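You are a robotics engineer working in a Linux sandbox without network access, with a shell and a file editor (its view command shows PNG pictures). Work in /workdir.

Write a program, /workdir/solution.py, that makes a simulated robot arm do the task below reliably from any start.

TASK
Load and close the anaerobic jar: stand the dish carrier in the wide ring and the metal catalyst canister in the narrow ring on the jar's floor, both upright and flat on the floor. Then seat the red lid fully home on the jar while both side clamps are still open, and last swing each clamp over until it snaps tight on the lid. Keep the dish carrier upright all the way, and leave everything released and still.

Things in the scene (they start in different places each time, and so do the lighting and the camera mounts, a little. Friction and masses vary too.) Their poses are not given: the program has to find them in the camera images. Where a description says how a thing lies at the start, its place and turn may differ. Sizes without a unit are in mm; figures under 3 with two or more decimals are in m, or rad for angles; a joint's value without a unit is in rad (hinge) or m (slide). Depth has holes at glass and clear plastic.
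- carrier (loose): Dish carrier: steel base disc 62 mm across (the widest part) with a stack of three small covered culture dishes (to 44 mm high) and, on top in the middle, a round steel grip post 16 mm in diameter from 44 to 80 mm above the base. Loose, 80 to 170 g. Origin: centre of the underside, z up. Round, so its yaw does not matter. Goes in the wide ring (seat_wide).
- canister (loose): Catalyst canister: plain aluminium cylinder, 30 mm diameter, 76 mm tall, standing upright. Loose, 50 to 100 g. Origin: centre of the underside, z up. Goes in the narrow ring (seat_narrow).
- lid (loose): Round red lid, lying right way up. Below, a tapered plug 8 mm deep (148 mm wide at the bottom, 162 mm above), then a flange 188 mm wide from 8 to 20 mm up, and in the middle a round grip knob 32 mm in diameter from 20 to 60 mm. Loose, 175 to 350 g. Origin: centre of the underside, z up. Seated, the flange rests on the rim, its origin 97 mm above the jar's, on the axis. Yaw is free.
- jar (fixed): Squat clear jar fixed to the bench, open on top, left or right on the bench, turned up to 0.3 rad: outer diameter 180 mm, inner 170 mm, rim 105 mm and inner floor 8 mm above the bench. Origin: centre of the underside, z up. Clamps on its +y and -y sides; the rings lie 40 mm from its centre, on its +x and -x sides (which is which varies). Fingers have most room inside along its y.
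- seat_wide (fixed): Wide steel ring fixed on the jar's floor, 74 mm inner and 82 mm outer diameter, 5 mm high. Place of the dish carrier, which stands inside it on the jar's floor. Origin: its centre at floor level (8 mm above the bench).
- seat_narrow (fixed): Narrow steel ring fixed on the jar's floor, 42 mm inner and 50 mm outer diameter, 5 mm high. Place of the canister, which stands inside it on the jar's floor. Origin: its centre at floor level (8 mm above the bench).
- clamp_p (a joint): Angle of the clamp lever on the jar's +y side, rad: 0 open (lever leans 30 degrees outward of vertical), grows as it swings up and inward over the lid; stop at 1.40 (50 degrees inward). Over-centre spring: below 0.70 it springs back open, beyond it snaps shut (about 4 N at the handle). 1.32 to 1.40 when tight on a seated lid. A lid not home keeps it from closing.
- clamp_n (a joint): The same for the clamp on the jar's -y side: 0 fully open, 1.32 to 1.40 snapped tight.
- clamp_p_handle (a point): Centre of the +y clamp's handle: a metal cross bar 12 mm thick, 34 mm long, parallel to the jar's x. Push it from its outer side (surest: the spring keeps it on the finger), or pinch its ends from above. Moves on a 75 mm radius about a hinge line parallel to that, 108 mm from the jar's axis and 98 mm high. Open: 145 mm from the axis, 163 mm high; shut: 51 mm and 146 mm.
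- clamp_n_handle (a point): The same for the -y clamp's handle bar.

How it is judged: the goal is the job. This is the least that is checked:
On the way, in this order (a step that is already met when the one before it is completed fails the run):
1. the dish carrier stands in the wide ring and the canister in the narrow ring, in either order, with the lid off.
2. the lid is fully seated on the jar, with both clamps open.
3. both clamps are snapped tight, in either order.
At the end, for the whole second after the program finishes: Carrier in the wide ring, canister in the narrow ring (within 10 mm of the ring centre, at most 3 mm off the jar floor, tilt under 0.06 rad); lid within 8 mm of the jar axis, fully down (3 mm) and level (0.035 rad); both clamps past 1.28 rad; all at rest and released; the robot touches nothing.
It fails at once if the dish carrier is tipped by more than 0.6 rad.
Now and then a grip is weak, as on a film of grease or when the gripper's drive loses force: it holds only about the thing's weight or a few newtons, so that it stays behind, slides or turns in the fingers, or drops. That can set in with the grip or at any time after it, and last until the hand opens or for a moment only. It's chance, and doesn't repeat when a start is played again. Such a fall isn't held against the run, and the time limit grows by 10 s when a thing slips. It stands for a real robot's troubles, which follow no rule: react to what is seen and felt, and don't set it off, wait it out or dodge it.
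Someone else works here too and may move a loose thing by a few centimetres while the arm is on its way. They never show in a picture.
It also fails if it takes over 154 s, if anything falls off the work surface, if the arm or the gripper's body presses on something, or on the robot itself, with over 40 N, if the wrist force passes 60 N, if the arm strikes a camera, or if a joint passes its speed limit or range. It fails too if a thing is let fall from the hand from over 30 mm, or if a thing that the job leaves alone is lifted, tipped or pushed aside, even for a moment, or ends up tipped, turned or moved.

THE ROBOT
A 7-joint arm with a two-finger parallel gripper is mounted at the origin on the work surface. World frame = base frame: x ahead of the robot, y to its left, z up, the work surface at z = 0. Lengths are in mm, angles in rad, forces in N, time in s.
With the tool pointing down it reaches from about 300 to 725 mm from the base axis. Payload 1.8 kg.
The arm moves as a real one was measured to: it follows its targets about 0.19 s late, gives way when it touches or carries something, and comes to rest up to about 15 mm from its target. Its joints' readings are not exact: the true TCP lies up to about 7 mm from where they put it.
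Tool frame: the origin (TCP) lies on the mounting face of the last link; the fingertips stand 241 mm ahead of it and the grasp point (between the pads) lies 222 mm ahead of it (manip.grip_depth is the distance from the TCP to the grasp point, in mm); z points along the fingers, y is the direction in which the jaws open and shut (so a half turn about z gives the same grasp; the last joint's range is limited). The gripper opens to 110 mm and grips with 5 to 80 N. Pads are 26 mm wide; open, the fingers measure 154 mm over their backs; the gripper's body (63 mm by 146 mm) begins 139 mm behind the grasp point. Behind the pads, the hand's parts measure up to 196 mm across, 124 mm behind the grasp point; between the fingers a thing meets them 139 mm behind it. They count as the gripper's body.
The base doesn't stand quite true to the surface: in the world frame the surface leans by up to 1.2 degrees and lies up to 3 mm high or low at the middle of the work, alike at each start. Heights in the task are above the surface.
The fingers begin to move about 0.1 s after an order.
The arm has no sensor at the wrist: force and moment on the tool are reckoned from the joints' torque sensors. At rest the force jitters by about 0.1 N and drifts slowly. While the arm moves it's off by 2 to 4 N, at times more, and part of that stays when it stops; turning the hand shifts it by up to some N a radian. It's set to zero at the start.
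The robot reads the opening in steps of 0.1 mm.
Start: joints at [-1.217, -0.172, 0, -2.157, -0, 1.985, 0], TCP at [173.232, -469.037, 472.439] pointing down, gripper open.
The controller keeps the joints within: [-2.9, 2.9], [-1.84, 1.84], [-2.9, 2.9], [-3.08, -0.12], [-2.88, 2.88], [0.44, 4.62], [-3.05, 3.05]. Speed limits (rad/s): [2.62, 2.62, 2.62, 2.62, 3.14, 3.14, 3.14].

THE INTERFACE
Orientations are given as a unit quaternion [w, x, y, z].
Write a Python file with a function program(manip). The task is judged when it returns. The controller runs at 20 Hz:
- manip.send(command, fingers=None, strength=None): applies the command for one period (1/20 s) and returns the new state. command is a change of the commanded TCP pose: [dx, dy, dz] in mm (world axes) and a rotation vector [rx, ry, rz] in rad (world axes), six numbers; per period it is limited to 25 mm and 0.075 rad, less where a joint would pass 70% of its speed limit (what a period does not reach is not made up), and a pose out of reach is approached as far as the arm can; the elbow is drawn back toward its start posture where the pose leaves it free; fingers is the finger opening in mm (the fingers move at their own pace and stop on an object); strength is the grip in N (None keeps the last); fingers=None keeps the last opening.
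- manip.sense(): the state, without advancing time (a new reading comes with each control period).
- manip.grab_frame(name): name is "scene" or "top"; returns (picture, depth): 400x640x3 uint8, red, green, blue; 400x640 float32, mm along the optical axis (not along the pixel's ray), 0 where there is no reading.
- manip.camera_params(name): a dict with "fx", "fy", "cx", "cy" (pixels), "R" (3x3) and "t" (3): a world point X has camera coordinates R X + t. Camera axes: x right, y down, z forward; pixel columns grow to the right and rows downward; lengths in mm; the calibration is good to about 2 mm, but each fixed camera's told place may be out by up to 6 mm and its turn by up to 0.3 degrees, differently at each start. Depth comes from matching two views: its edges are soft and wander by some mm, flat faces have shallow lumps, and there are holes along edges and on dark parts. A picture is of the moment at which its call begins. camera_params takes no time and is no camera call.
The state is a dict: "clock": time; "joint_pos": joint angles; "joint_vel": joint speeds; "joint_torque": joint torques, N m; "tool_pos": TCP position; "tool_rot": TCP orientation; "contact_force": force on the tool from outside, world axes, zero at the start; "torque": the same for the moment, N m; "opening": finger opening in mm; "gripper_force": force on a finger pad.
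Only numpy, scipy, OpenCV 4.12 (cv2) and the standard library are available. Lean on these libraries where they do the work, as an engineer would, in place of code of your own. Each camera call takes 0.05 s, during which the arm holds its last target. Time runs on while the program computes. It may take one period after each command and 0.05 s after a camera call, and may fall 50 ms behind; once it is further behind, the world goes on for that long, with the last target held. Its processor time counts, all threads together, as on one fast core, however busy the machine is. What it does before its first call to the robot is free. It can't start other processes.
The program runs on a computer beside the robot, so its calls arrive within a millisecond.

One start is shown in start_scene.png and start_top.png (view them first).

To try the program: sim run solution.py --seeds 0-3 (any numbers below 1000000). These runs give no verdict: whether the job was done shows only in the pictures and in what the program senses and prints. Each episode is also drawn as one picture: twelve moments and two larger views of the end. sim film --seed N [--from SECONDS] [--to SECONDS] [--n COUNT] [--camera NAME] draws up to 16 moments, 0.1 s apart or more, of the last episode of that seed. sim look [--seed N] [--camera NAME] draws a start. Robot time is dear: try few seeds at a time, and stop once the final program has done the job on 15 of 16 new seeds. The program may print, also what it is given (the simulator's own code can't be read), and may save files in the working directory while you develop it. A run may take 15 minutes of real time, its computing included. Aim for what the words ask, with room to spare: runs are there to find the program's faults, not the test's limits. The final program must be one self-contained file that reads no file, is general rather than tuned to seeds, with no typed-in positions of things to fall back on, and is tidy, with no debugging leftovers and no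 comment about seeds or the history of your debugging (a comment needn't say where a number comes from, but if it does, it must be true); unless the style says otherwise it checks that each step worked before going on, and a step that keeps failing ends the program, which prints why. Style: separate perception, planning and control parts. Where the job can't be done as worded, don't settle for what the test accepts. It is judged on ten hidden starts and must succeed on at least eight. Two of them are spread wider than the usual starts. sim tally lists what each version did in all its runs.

View /workdir/start_scene.png

View /workdir/start_top.png

```bash
cd /workdir; ls -la; sim --help; sim run --help; sim film --help; sim look --help; nproc; python3 -V
```

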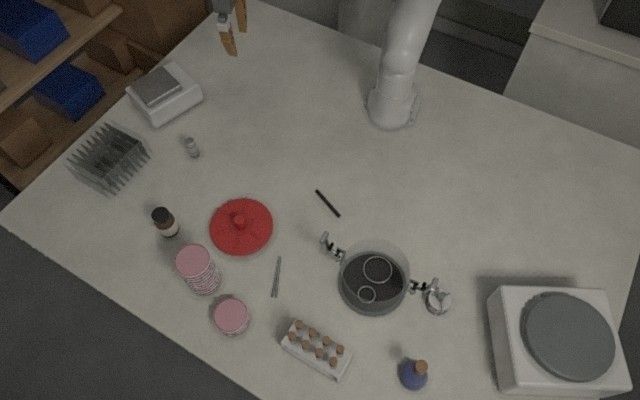

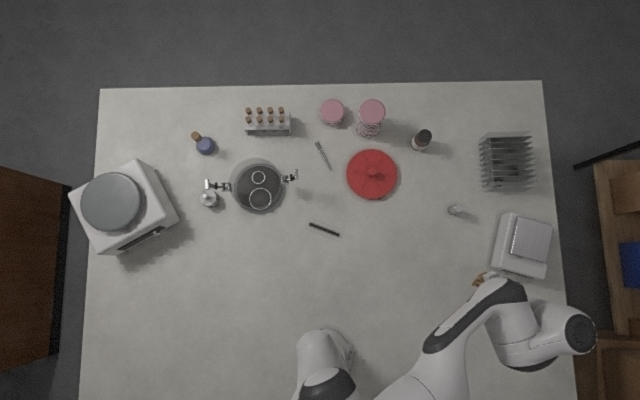

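```text
total 644
drwxr-xr-x  3 agent agent   4096 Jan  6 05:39 .
drwxr-xr-x 23 root  root    4096 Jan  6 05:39 ..
drwxr-xr-x  2 agent agent   4096 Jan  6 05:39 pics
-rw-r--r--  1 agent agent 335508 Jan  1  1970 start_scene.png
-rw-r--r--  1 agent agent 311230 Jan  1  1970 start_top.png
usage: sim [-h] {run,look,film,tally} ...

positional arguments:
  {run,look,film,tally}

options:
  -h, --help            show this help message and exit
usage: sim run [-h] [--seeds SEEDS] [--film] program

positional arguments:
  program

options:
  -h, --help     show this help message and exit
  --seeds SEEDS
  --film
usage: sim film [-h] [--seed SEED] [--from START] [--to STOP] [--n N]
                [--camera CAMERA]

options:
  -h, --help       show this help message and exit
  --seed SEED
  --from START
  --to STOP
  --n N
  --camera CAMERA
usage: sim look [-h] [--seed SEED] [--camera CAMERA]

options:
  -h, --help       show this help message and exit
  --seed SEED
  --camera CAMERA
4
Python 3.13.15
```

```bash
cd /workdir; mkdir -p data; cat > cap.py <<'E'
import numpy as np, pickle, time, os
def program(manip):
    out={'state':manip.sense()}
    for n in ('top','scene'):
        out[n]=dict(p=manip.camera_params(n), f=[manip.grab_frame(n) for _ in range(6)])
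    k=int(abs(out['top']['p']['t'][0])*1e4)%1000000
    pickle.dump(out,open('data/cap_%d.pkl'%k,'wb'))
    print(k,out['state'],out['top']['p'],out['scene']['p'])
E
time sim run cap.py --seeds 0-3; ls -la data pics; sim tally
```

```text
seed 0: ran (1.9 s)
  peaks (forces smoothed over 0.04 s; joint_speed as a share of its limit): {'wrist_N': 0.05, 'joint_speed': 0.0}
  printed:
    85736 {'clock': 0.0, 'joint_pos': array([-1.21700344e+00, -1.68538409e-01,  6.75341048e-06, -2.15630608e+00,
           -2.03597504e-07,  1.98512918e+00,  6.70662817e-06]), 'joint_vel': array([-0.00229635, -0.00075697, -0.00147867,  0.00033232,  0.00151092,
            0.00301874,  0.00025337]), 'joint_torque': array([ -0.40687242, -27.2577513 ,  -0.56524884,  25.39221146,
             0.74761567,   2.70555044,   0.08824968]), 'tool_pos': array([ 173.4239069 , -469.55003072,  471.04346675]), 'tool_rot': array([-7.53584925e-04,  8.20504707e-01, -5.71638246e-01, -1.08283223e-03]), 'contact_force': array([0., 0., 0.]), 'torque': array([-0.00207157, -0.00133997, -0.00311597]), 'gripper_force': 0.0, 'opening': 110.44800000000001} {'fx': 382.2216607022009, 'fy': 382.2216607022009, 'cx': 323.6420550407255, 'cy': 203.39130694735752, 'R': array([[-0.00727593, -0.99994685, -0.00730477],
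           [-0.98458223,  0.00844048, -0.17471862],
           [ 0.17477099,  0.00592091, -0.98459131]]), 't': array([   8.57362527,  501.67223162, 1290.74359475])} {'fx': 462.80801843246684, 'fy': 462.80801843246684, 'cx': 318.32171438666717, 'cy': 201.2937029926948, 'R': array([[-0.54006796,  0.84158171,  0.00817472],
           [ 0.73873466,  0.47867691, -0.47448869],
           [-0.40323405, -0.25021719, -0.88022364]]), 't': array([ 236.40793177, -307.22377529, 1595.29926044])}
seed 1: ran (1.9 s)
  peaks (forces smoothed over 0.04 s; joint_speed as a share of its limit): {'wrist_N': 0.05, 'joint_speed': 0.0}
  printed:
    306632 {'clock': 0.0, 'joint_pos': array([-1.21699919e+00, -1.68534513e-01,  8.25447724e-07, -2.15631032e+00,
            9.97169748e-07,  1.98514042e+00, -1.69516800e-06]), 'joint_vel': array([-1.95927293e-03,  9.90898039e-05,  2.91918289e-03,  2.32646159e-03,
            1.80027253e-03,  1.26903398e-03,  9.13773284e-04]), 'joint_torque': array([ -0.40219797, -27.22296896,  -0.5485277 ,  25.43361596,
             0.77859934,   2.7189093 ,   0.08770508]), 'tool_pos': array([ 173.42342986, -469.55122051,  471.04050501]), 'tool_rot': array([-7.53558152e-04,  8.20506517e-01, -5.71635653e-01, -1.08095166e-03]), 'contact_force': array([0., 0., 0.]), 'torque': array([ 0.00307487, -0.00703517,  0.00208143]), 'gripper_force': 0.0, 'opening': 110.44800000000001} {'fx': 382.2216607022009, 'fy': 382.2216607022009, 'cx': 323.6420550407255, 'cy': 203.39130694735752, 'R': array([[-0.01979541, -0.99971298, -0.01349446],
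           [-0.9830299 ,  0.02192352, -0.18213064],
           [ 0.18237421,  0.00966011, -0.98318174]]), 't': array([  30.6632988 ,  497.51073504, 1310.53141114])} {'fx': 462.80801843246684, 'fy': 462.80801843246684, 'cx': 318.32171438666717, 'cy': 201.2937029926948, 'R': array([[-0.50257495,  0.86450633,  0.00687233],
           [ 0.75911897,  0.44508481, -0.47501358],
           [-0.41371101, -0.23351301, -0.87995163]]), 't': array([ 212.78445559, -326.61274926, 1562.1285915 ])}
seed 2: ran (1.9 s)
  peaks (forces smoothed over 0.04 s; joint_speed as a share of its limit): {'wrist_N': 0.05, 'joint_speed': 0.0}
  printed:
    26505 {'clock': 0.0, 'joint_pos': array([-1.21699347e+00, -1.68534368e-01,  3.55931855e-06, -2.15630648e+00,
           -3.62747730e-06,  1.98514383e+00,  1.13766148e-06]), 'joint_vel': array([ 1.44568839e-03,  1.01879849e-03,  1.81178375e-03, -1.34817595e-03,
            1.51571486e-03,  9.28633732e-05,  2.01229202e-04]), 'joint_torque': array([ -0.4074999 , -27.25489521,  -0.60051267,  25.39183207,
             0.75714467,   2.70791107,   0.05062707]), 'tool_pos': array([ 173.42755256, -469.5508748 ,  471.04254218]), 'tool_rot': array([-7.49599087e-04,  8.20508650e-01, -5.71632599e-01, -1.07938365e-03]), 'contact_force': array([0., 0., 0.]), 'torque': array([ 0.0007744 ,  0.00404008, -0.00220038]), 'gripper_force': 0.0, 'opening': 110.44800000000001} {'fx': 382.2216607022009, 'fy': 382.2216607022009, 'cx': 323.6420550407255, 'cy': 203.39130694735752, 'R': array([[ 0.0141909 , -0.99976235,  0.01654893],
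           [-0.98380125, -0.01691841, -0.17846249],
           [ 0.17870006, -0.01374832, -0.98380754]]), 't': array([  -2.65054335,  505.38481658, 1316.17923494])} {'fx': 462.80801843246684, 'fy': 462.80801843246684, 'cx': 318.32171438666717, 'cy': 201.2937029926948, 'R': array([[-0.53393544,  0.84547437, -0.00927514],
           [ 0.74231923,  0.46348233, -0.48388665],
           [-0.40481489, -0.26524935, -0.87508153]]), 't': array([ 255.82039023, -317.83098684, 1592.97245658])}
seed 3: ran (1.9 s)
  peaks (forces smoothed over 0.04 s; joint_speed as a share of its limit): {'wrist_N': 0.05, 'joint_speed': 0.0}
  printed:
    202804 {'clock': 0.0, 'joint_pos': array([-1.21699759e+00, -1.68535132e-01, -6.86243772e-07, -2.15630696e+00,
            6.71814542e-06,  1.98513818e+00,  2.47802449e-06]), 'joint_vel': array([ 2.42455826e-04,  1.47373822e-03, -2.45206513e-05, -8.11475137e-04,
            3.98937440e-04, -1.88322025e-03, -9.93741090e-05]), 'joint_torque': array([ -0.37218676, -27.24004195,  -0.58235319,  25.360067  ,
             0.75624039,   2.72809961,   0.0949643 ]), 'tool_pos': array([ 173.42388816, -469.55137336,  471.0422013 ]), 'tool_rot': array([-7.55312245e-04,  8.20504696e-01, -5.71638268e-01, -1.07867462e-03]), 'contact_force': array([0., 0., 0.]), 'torque': array([-0.00204646, -0.00284495, -0.00435043]), 'gripper_force': 0.0, 'opening': 110.44800000000001} {'fx': 382.2216607022009, 'fy': 382.2216607022009, 'cx': 323.6420550407255, 'cy': 203.39130694735752, 'R': array([[ 0.02332183, -0.99962892, -0.0140751 ],
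           [-0.98823177, -0.02092238, -0.15152633],
           [ 0.15117562,  0.01744333, -0.988353  ]]), 't': array([  20.280427  ,  481.98549892, 1328.16828574])} {'fx': 462.80801843246684, 'fy': 462.80801843246684, 'cx': 318.32171438666717, 'cy': 201.2937029926948, 'R': array([[-0.52746762,  0.8495664 , -0.00385281],
           [ 0.74668739,  0.46142066, -0.47911264],
           [-0.40526023, -0.25559324, -0.87774497]]), 't': array([ 253.77024135, -319.21625193, 1590.04562479])}
4 run
data:
total 84024
drwxr-xr-x 2 agent agent     4096 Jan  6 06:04 .
drwxr-xr-x 4 agent agent     4096 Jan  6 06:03 ..
-rw-r--r-- 1 agent agent 21506463 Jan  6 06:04 cap_202804.pkl
-rw-r--r-- 1 agent agent 21506463 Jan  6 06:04 cap_26505.pkl
-rw-r--r-- 1 agent agent 21506463 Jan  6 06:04 cap_306632.pkl
-rw-r--r-- 1 agent agent 21506463 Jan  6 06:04 cap_85736.pkl

pics:
total 8
drwxr-xr-x 2 agent agent 4096 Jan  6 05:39 .
drwxr-xr-x 4 agent agent 4096 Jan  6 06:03 ..
version 1, cap.py: 4 runs, on seeds 0-3; peak wrist force 0 N, highest fall 0 mm, largest shift of a thing to be left alone 0 mm
The program as it stands hasn't run.

real	0m7.863s
user	0m0.020s
sys	0m0.016s
```

```bash
cd /workdir/data; mv cap_85736.pkl s0.pkl; mv cap_306632.pkl s1.pkl; mv cap_26505.pkl s2.pkl; mv cap_202804.pkl s3.pkl; cd ..
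cat > v.py <<'E'
import numpy as np,pickle,cv2
def cloud(d,p):
    v,u=np.mgrid[:400,:640]
    X=np.stack([(u-p['cx'])/p['fx']*d,(v-p['cy'])/p['fy']*d,d],-1)
    return (X-p['t'])@p['R']
for n,(x0,x1,y0,y1) in (('top',(170,470,90,270)),('scene',(150,500,150,360))):
  rows=[]
  for s in range(4):
    o=pickle.load(open(f'data/s{s}.pkl','rb'))[n]
    im=np.mean([f[0] for f in o['f']],0).astype(np.uint8)[...,::-1]
    D=np.array([f[1] for f in o['f']]); 
    d=D[0]; P=cloud(d,o['p'])
    print(n,s,-o['p']['R'].T@o['p']['t'],np.median(D.std(0)[y0:y1,x0:x1]),np.median(np.std([f[0] for f in o['f']],0)))
    h=cv2.applyColorMap(np.clip((P[...,2]+20)*1.5,0,255).astype(np.uint8),cv2.COLORMAP_TURBO); h[d==0]=0
    rows.append(cv2.resize(np.hstack([im[y0:y1,x0:x1],h[y0:y1,x0:x1]]),(1600,480),interpolation=cv2.INTER_CUBIC))
  cv2.imwrite(f'pics/{n}.png',np.vstack(rows))
E
python3 v.py
```

View /workdir/pics/top.png

View /workdir/pics/scene.png

```text
top 0 [ 268.41540309   -3.30356116 1358.56903406] 2.8554254 1.247219128924647
top 1 [ 250.66778877    7.0874335  1379.51628367] 2.991766 1.2133516482134197
top 2 [ 262.03451645   23.99564652 1385.10315061] 2.9639854 1.4142135623730951
top 3 [ 275.05373758    7.18950545 1386.0180607 ] 2.943089 1.2583057392117916
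scene 0 [ 997.91218583  347.27562815 1256.51334897] 2.8841472 1.8257418583505538
scene 1 [1001.14786935  326.19421871 1217.98978825] 2.7556581 1.8633899812498245
scene 2 [1017.38260449  353.55436357 1242.55937635] 2.9078622 1.7950549357115015
scene 3 [1016.59259124  338.10322582 1243.69174313] 2.8632395 1.7716909687891083
```

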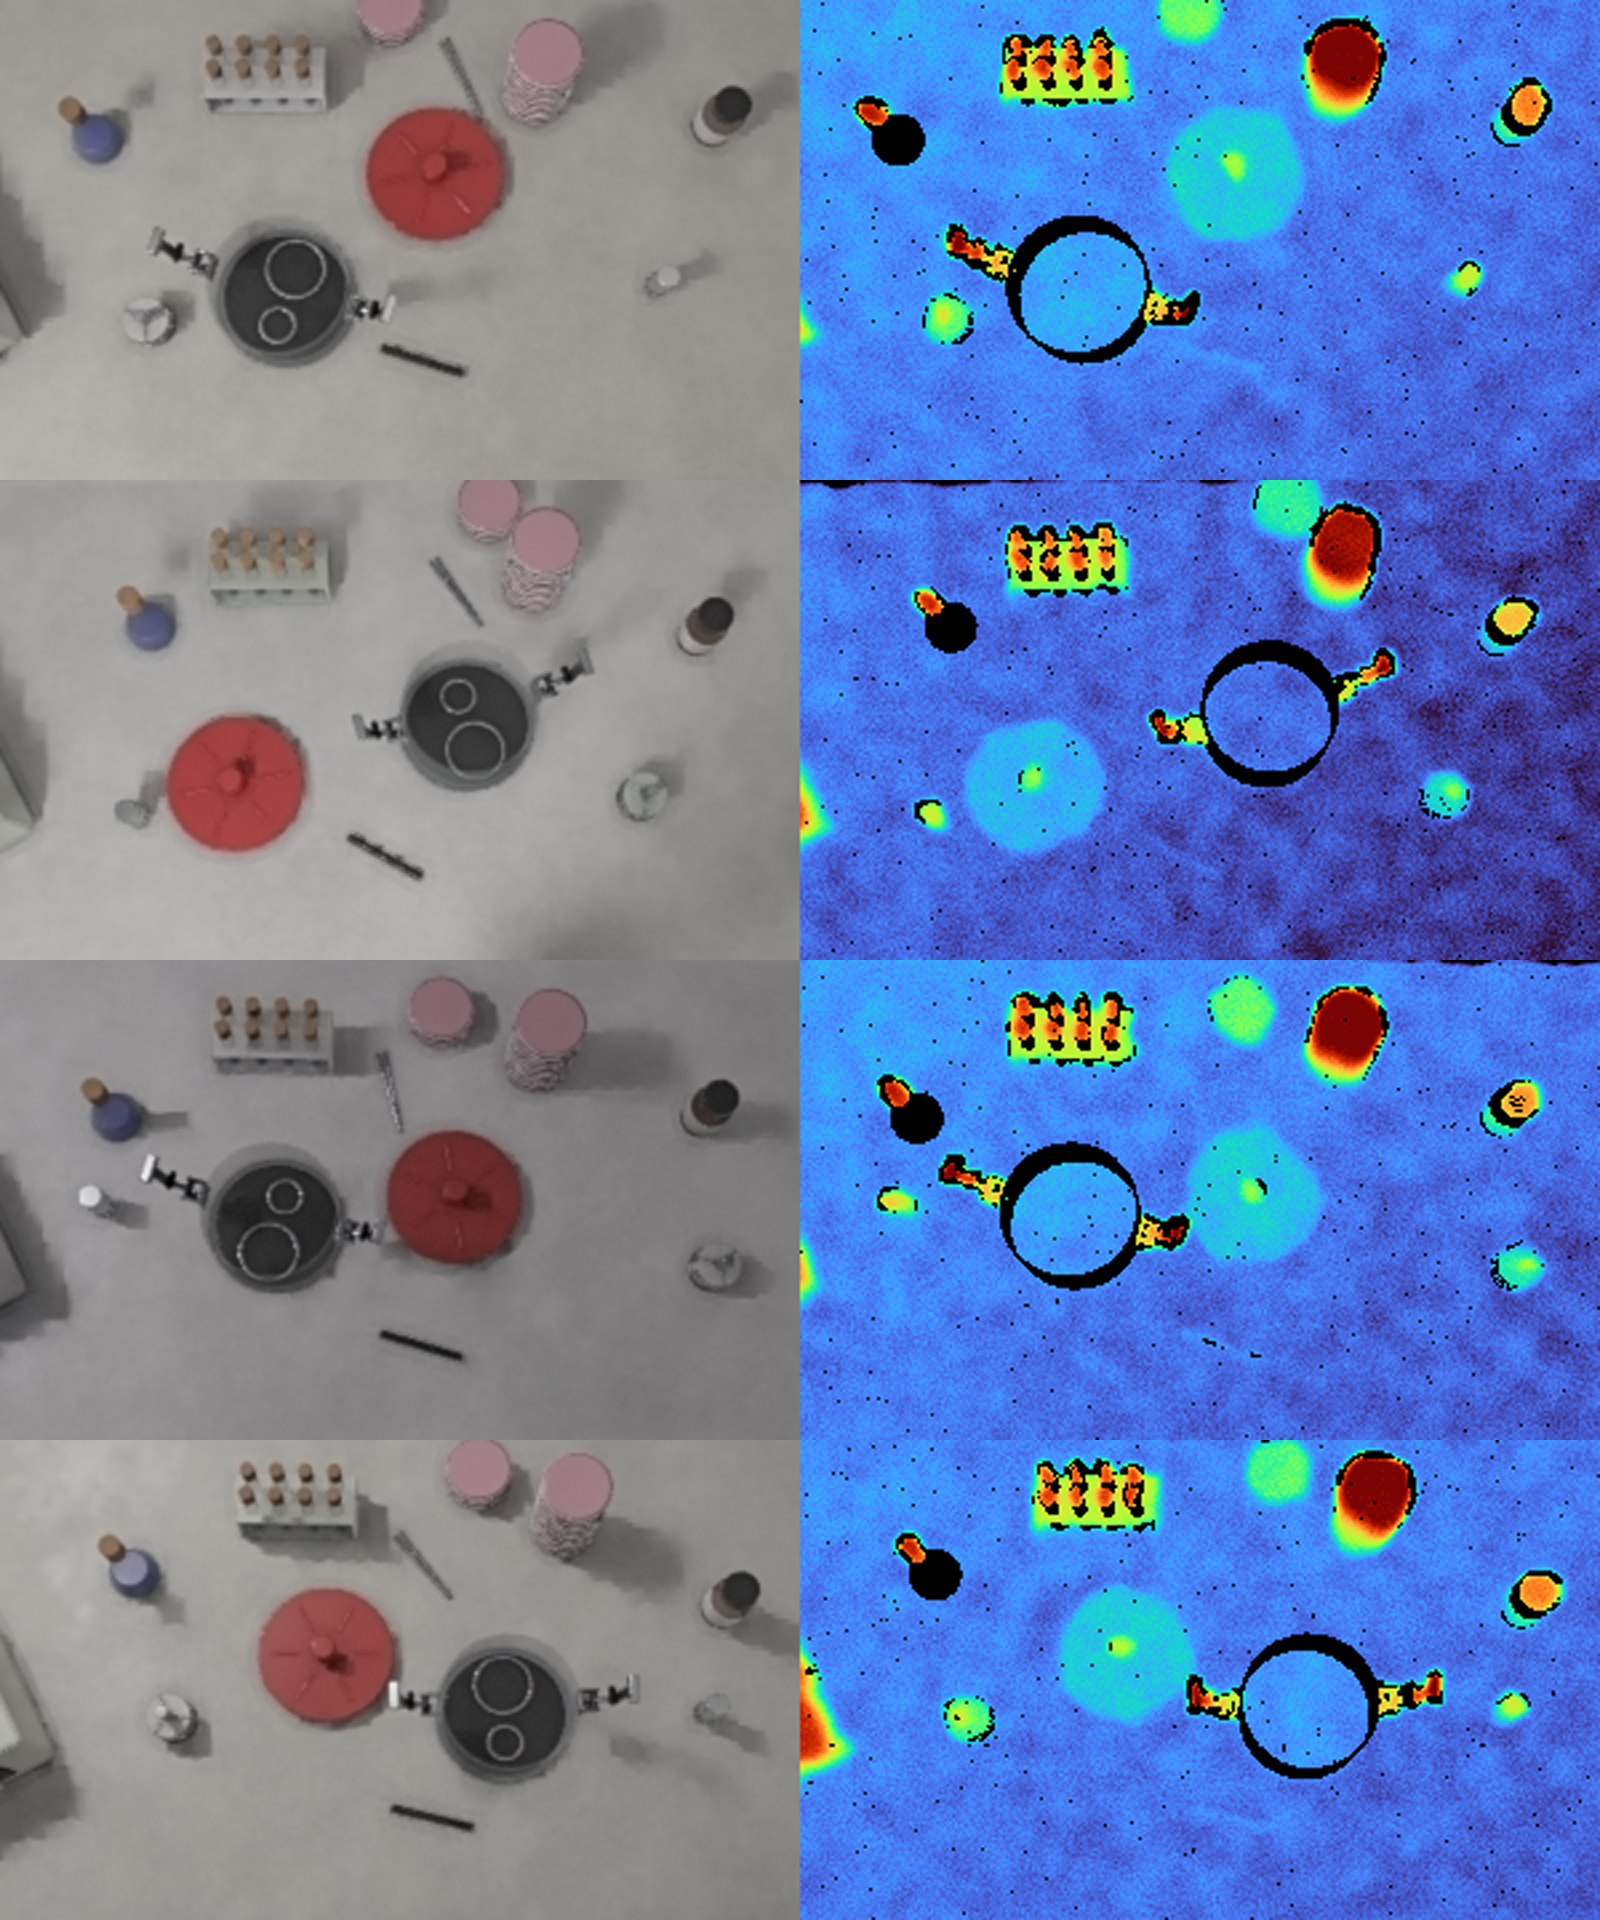

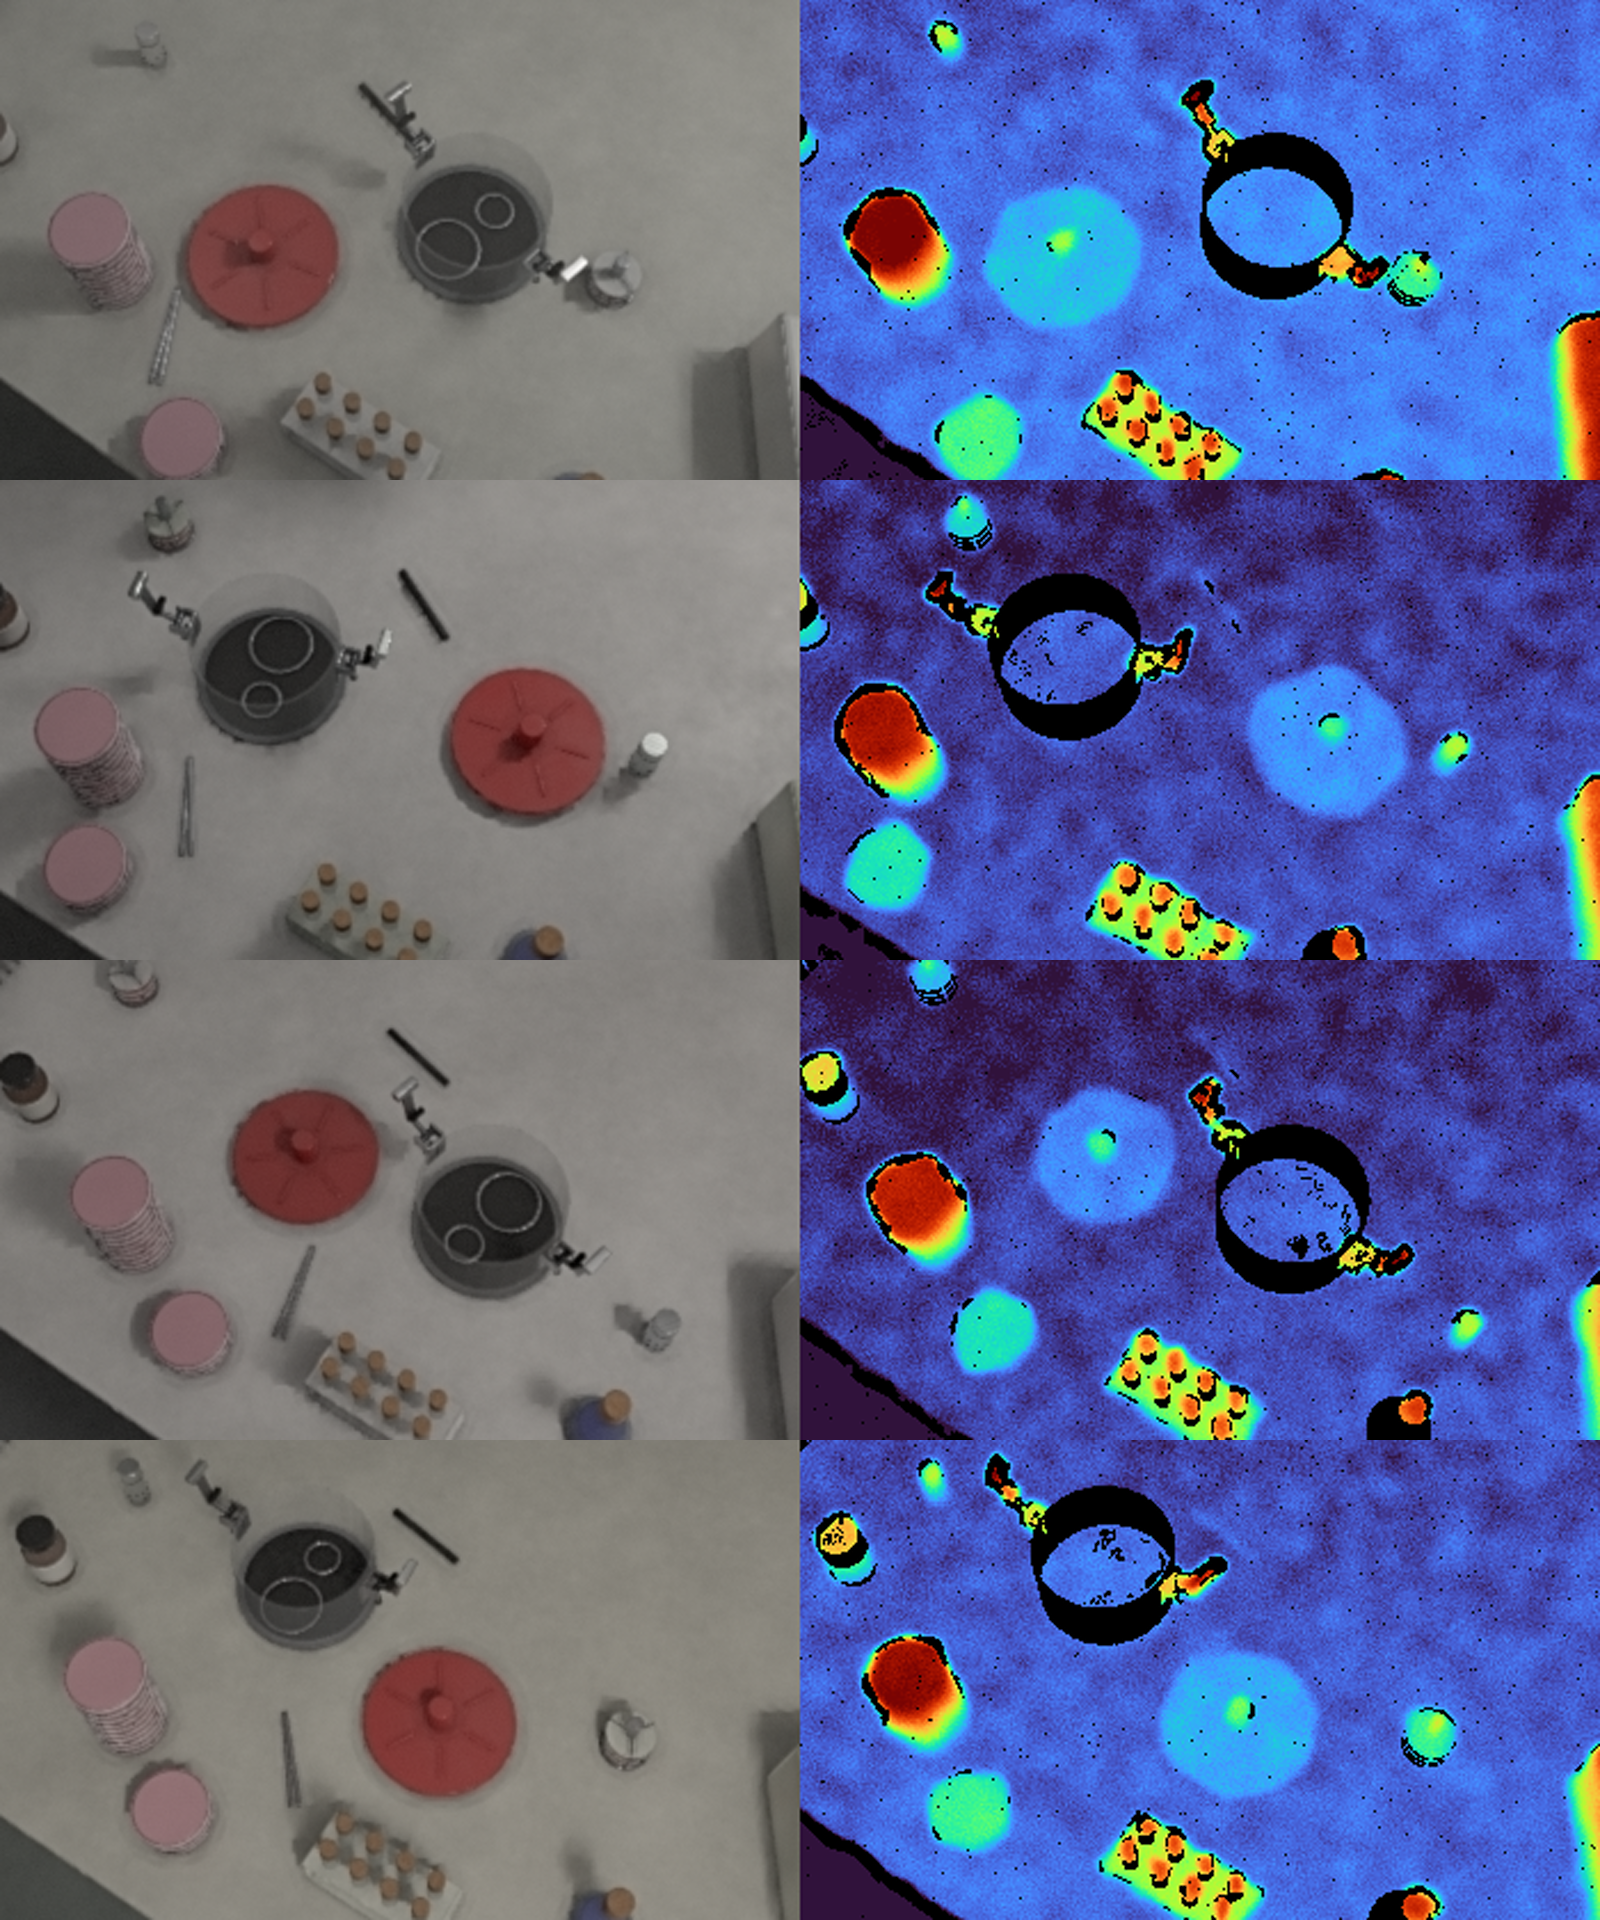

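```bash
cd /workdir; cat > a.py <<'E'
import numpy as np,pickle,cv2
from scipy import ndimage as ndi, optimize as opt
np.set_printoptions(precision=2,suppress=True)
def cloud(d,p):
    v,u=np.mgrid[:400,:640]
    X=np.stack([(u-p['cx'])/p['fx']*d,(v-p['cy'])/p['fy']*d,d],-1)
    return (X-p['t'])@p['R']
def proj(X,p):
    c=X@p['R'].T+p['t']; return np.stack([c[...,0]/c[...,2]*p['fx']+p['cx'],c[...,1]/c[...,2]*p['fy']+p['cy']],-1)
ims=[];res=[]
for s in range(4):
  row=[];rr=[]
  for n in('top','scene'):
    o=pickle.load(open(f'data/s{s}.pkl','rb'))[n];p=o['p']
    im=np.mean([f[0] for f in o['f']],0)
    D=np.array([f[1] for f in o['f']]); k=(D>0).sum(0); d=D.sum(0)/np.maximum(k,1)
    P=cloud(d,p); m=(k>3)&(abs(P[...,2])<30)&(P[...,0]>200)&(P[...,0]<800)&(abs(P[...,1])<550)
    Q=P[m]; A=np.c_[Q[:,0]-500,Q[:,1],np.ones(len(Q))]; w=np.ones(len(Q),bool)
    for t in(12,8,5,5):
        c=np.linalg.lstsq(A[w],Q[w,2],rcond=None)[0]; w=abs(A@c-Q[:,2])<t
    H=P[...,2]-(c[0]*(P[...,0]-500)+c[1]*P[...,1]+c[2])
    print(s,n,'tilt',np.degrees(c[:2]),'z',c[2].round(1),'sd',(A@c-Q[:,2])[w].std().round(2))
    rr.append(cv2.applyColorMap(np.clip(H*16+128,0,255).astype(np.uint8),cv2.COLORMAP_TURBO))
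    lab,N=ndi.label((H>22)&(k>2)&(P[...,0]>280)&(P[...,0]<650)&(abs(P[...,1])<520))
    for i in range(1,N+1):
        mm=lab==i
        if mm.sum()>30 and 50<H[mm].max()<95:
            print('   blob',mm.sum(),P[mm].mean(0),H[mm].max().round())
            v,u=[int(a.mean()) for a in np.nonzero(mm)]
            if im[mm].mean(0)[0]>im[mm].mean(0)[1]+30: continue
            a=np.clip(im[v-18:v+18,u-18:u+18,::-1]*1.3,0,255).astype(np.uint8)
            h=cv2.applyColorMap(np.clip(H*2.8+20,0,255).astype(np.uint8),cv2.COLORMAP_TURBO);h[k<3]=0
            row.append(cv2.resize(np.hstack([a,h[v-18:v+18,u-18:u+18]]),None,fx=6,fy=6,interpolation=cv2.INTER_NEAREST))
  row=(row+[row[0]*0]*4)[:4]; ims.append(np.hstack(row)); res.append(np.hstack(rr))
cv2.imwrite('pics/a.png',np.vstack(ims));cv2.imwrite('pics/b.png',np.vstack(res[:3]))
E
python3 a.py
```

View /workdir/pics/a.png

View /workdir/pics/b.png

```text
0 top tilt [0.67 0.6 ] z 5.4 sd 2.11
   blob 111 [ 529.96 -326.96   53.97] 76.0
   blob 224 [482.42 348.59  51.39] 73.0
0 scene tilt [0.4  0.73] z 1.9 sd 2.2
   blob 142 [ 516.68 -331.51   47.76] 76.0
   blob 74 [468.78  66.46  81.42] 91.0
1 top tilt [0.63 0.82] z -4.0 sd 2.22
   blob 68 [561.37  41.25  66.4 ] 87.0
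   blob 163 [512.91 256.93  36.88] 63.0
   blob 230 [ 479.35 -293.51   32.4 ] 69.0
   blob 106 [462.66 388.82  52.87] 76.0
1 scene tilt [0.67 0.65] z -10.8 sd 2.18
   blob 249 [ 485.38 -302.11   29.02] 71.0
   blob 93 [ 611.88 -177.69   64.09] 89.0
   blob 229 [509.53 250.47  29.67] 58.0
   blob 188 [469.06 385.57  44.19] 77.0
2 top tilt [0.87 0.54] z 4.1 sd 2.22
   blob 201 [596.84 -49.89  37.68] 57.0
   blob 122 [579.43 423.2   59.65] 78.0
   blob 209 [ 510.71 -409.84   41.47] 68.0
2 scene tilt [0.74 0.82] z -11.8 sd 2.16
   blob 213 [ 500.87 -406.81   22.92] 65.0
   blob 247 [593.96 -53.92  25.95] 61.0
   blob 78 [512.6   78.1   59.17] 91.0
   blob 164 [571.09 436.3   46.75] 73.0
3 top tilt [0.64 0.34] z 4.2 sd 2.15
   blob 176 [608.52 156.49  42.55] 62.0
   blob 107 [ 536.53 -368.46   52.47] 75.0
   blob 216 [507.88 357.77  50.  ] 71.0
3 scene tilt [0.8  0.39] z -3.8 sd 2.17
   blob 144 [ 538.49 -366.31   42.68] 76.0
   blob 59 [ 521.14 -206.05   70.08] 90.0
   blob 237 [602.75 153.07  37.29] 60.0
   blob 373 [511.64 360.64  43.07] 75.0
```

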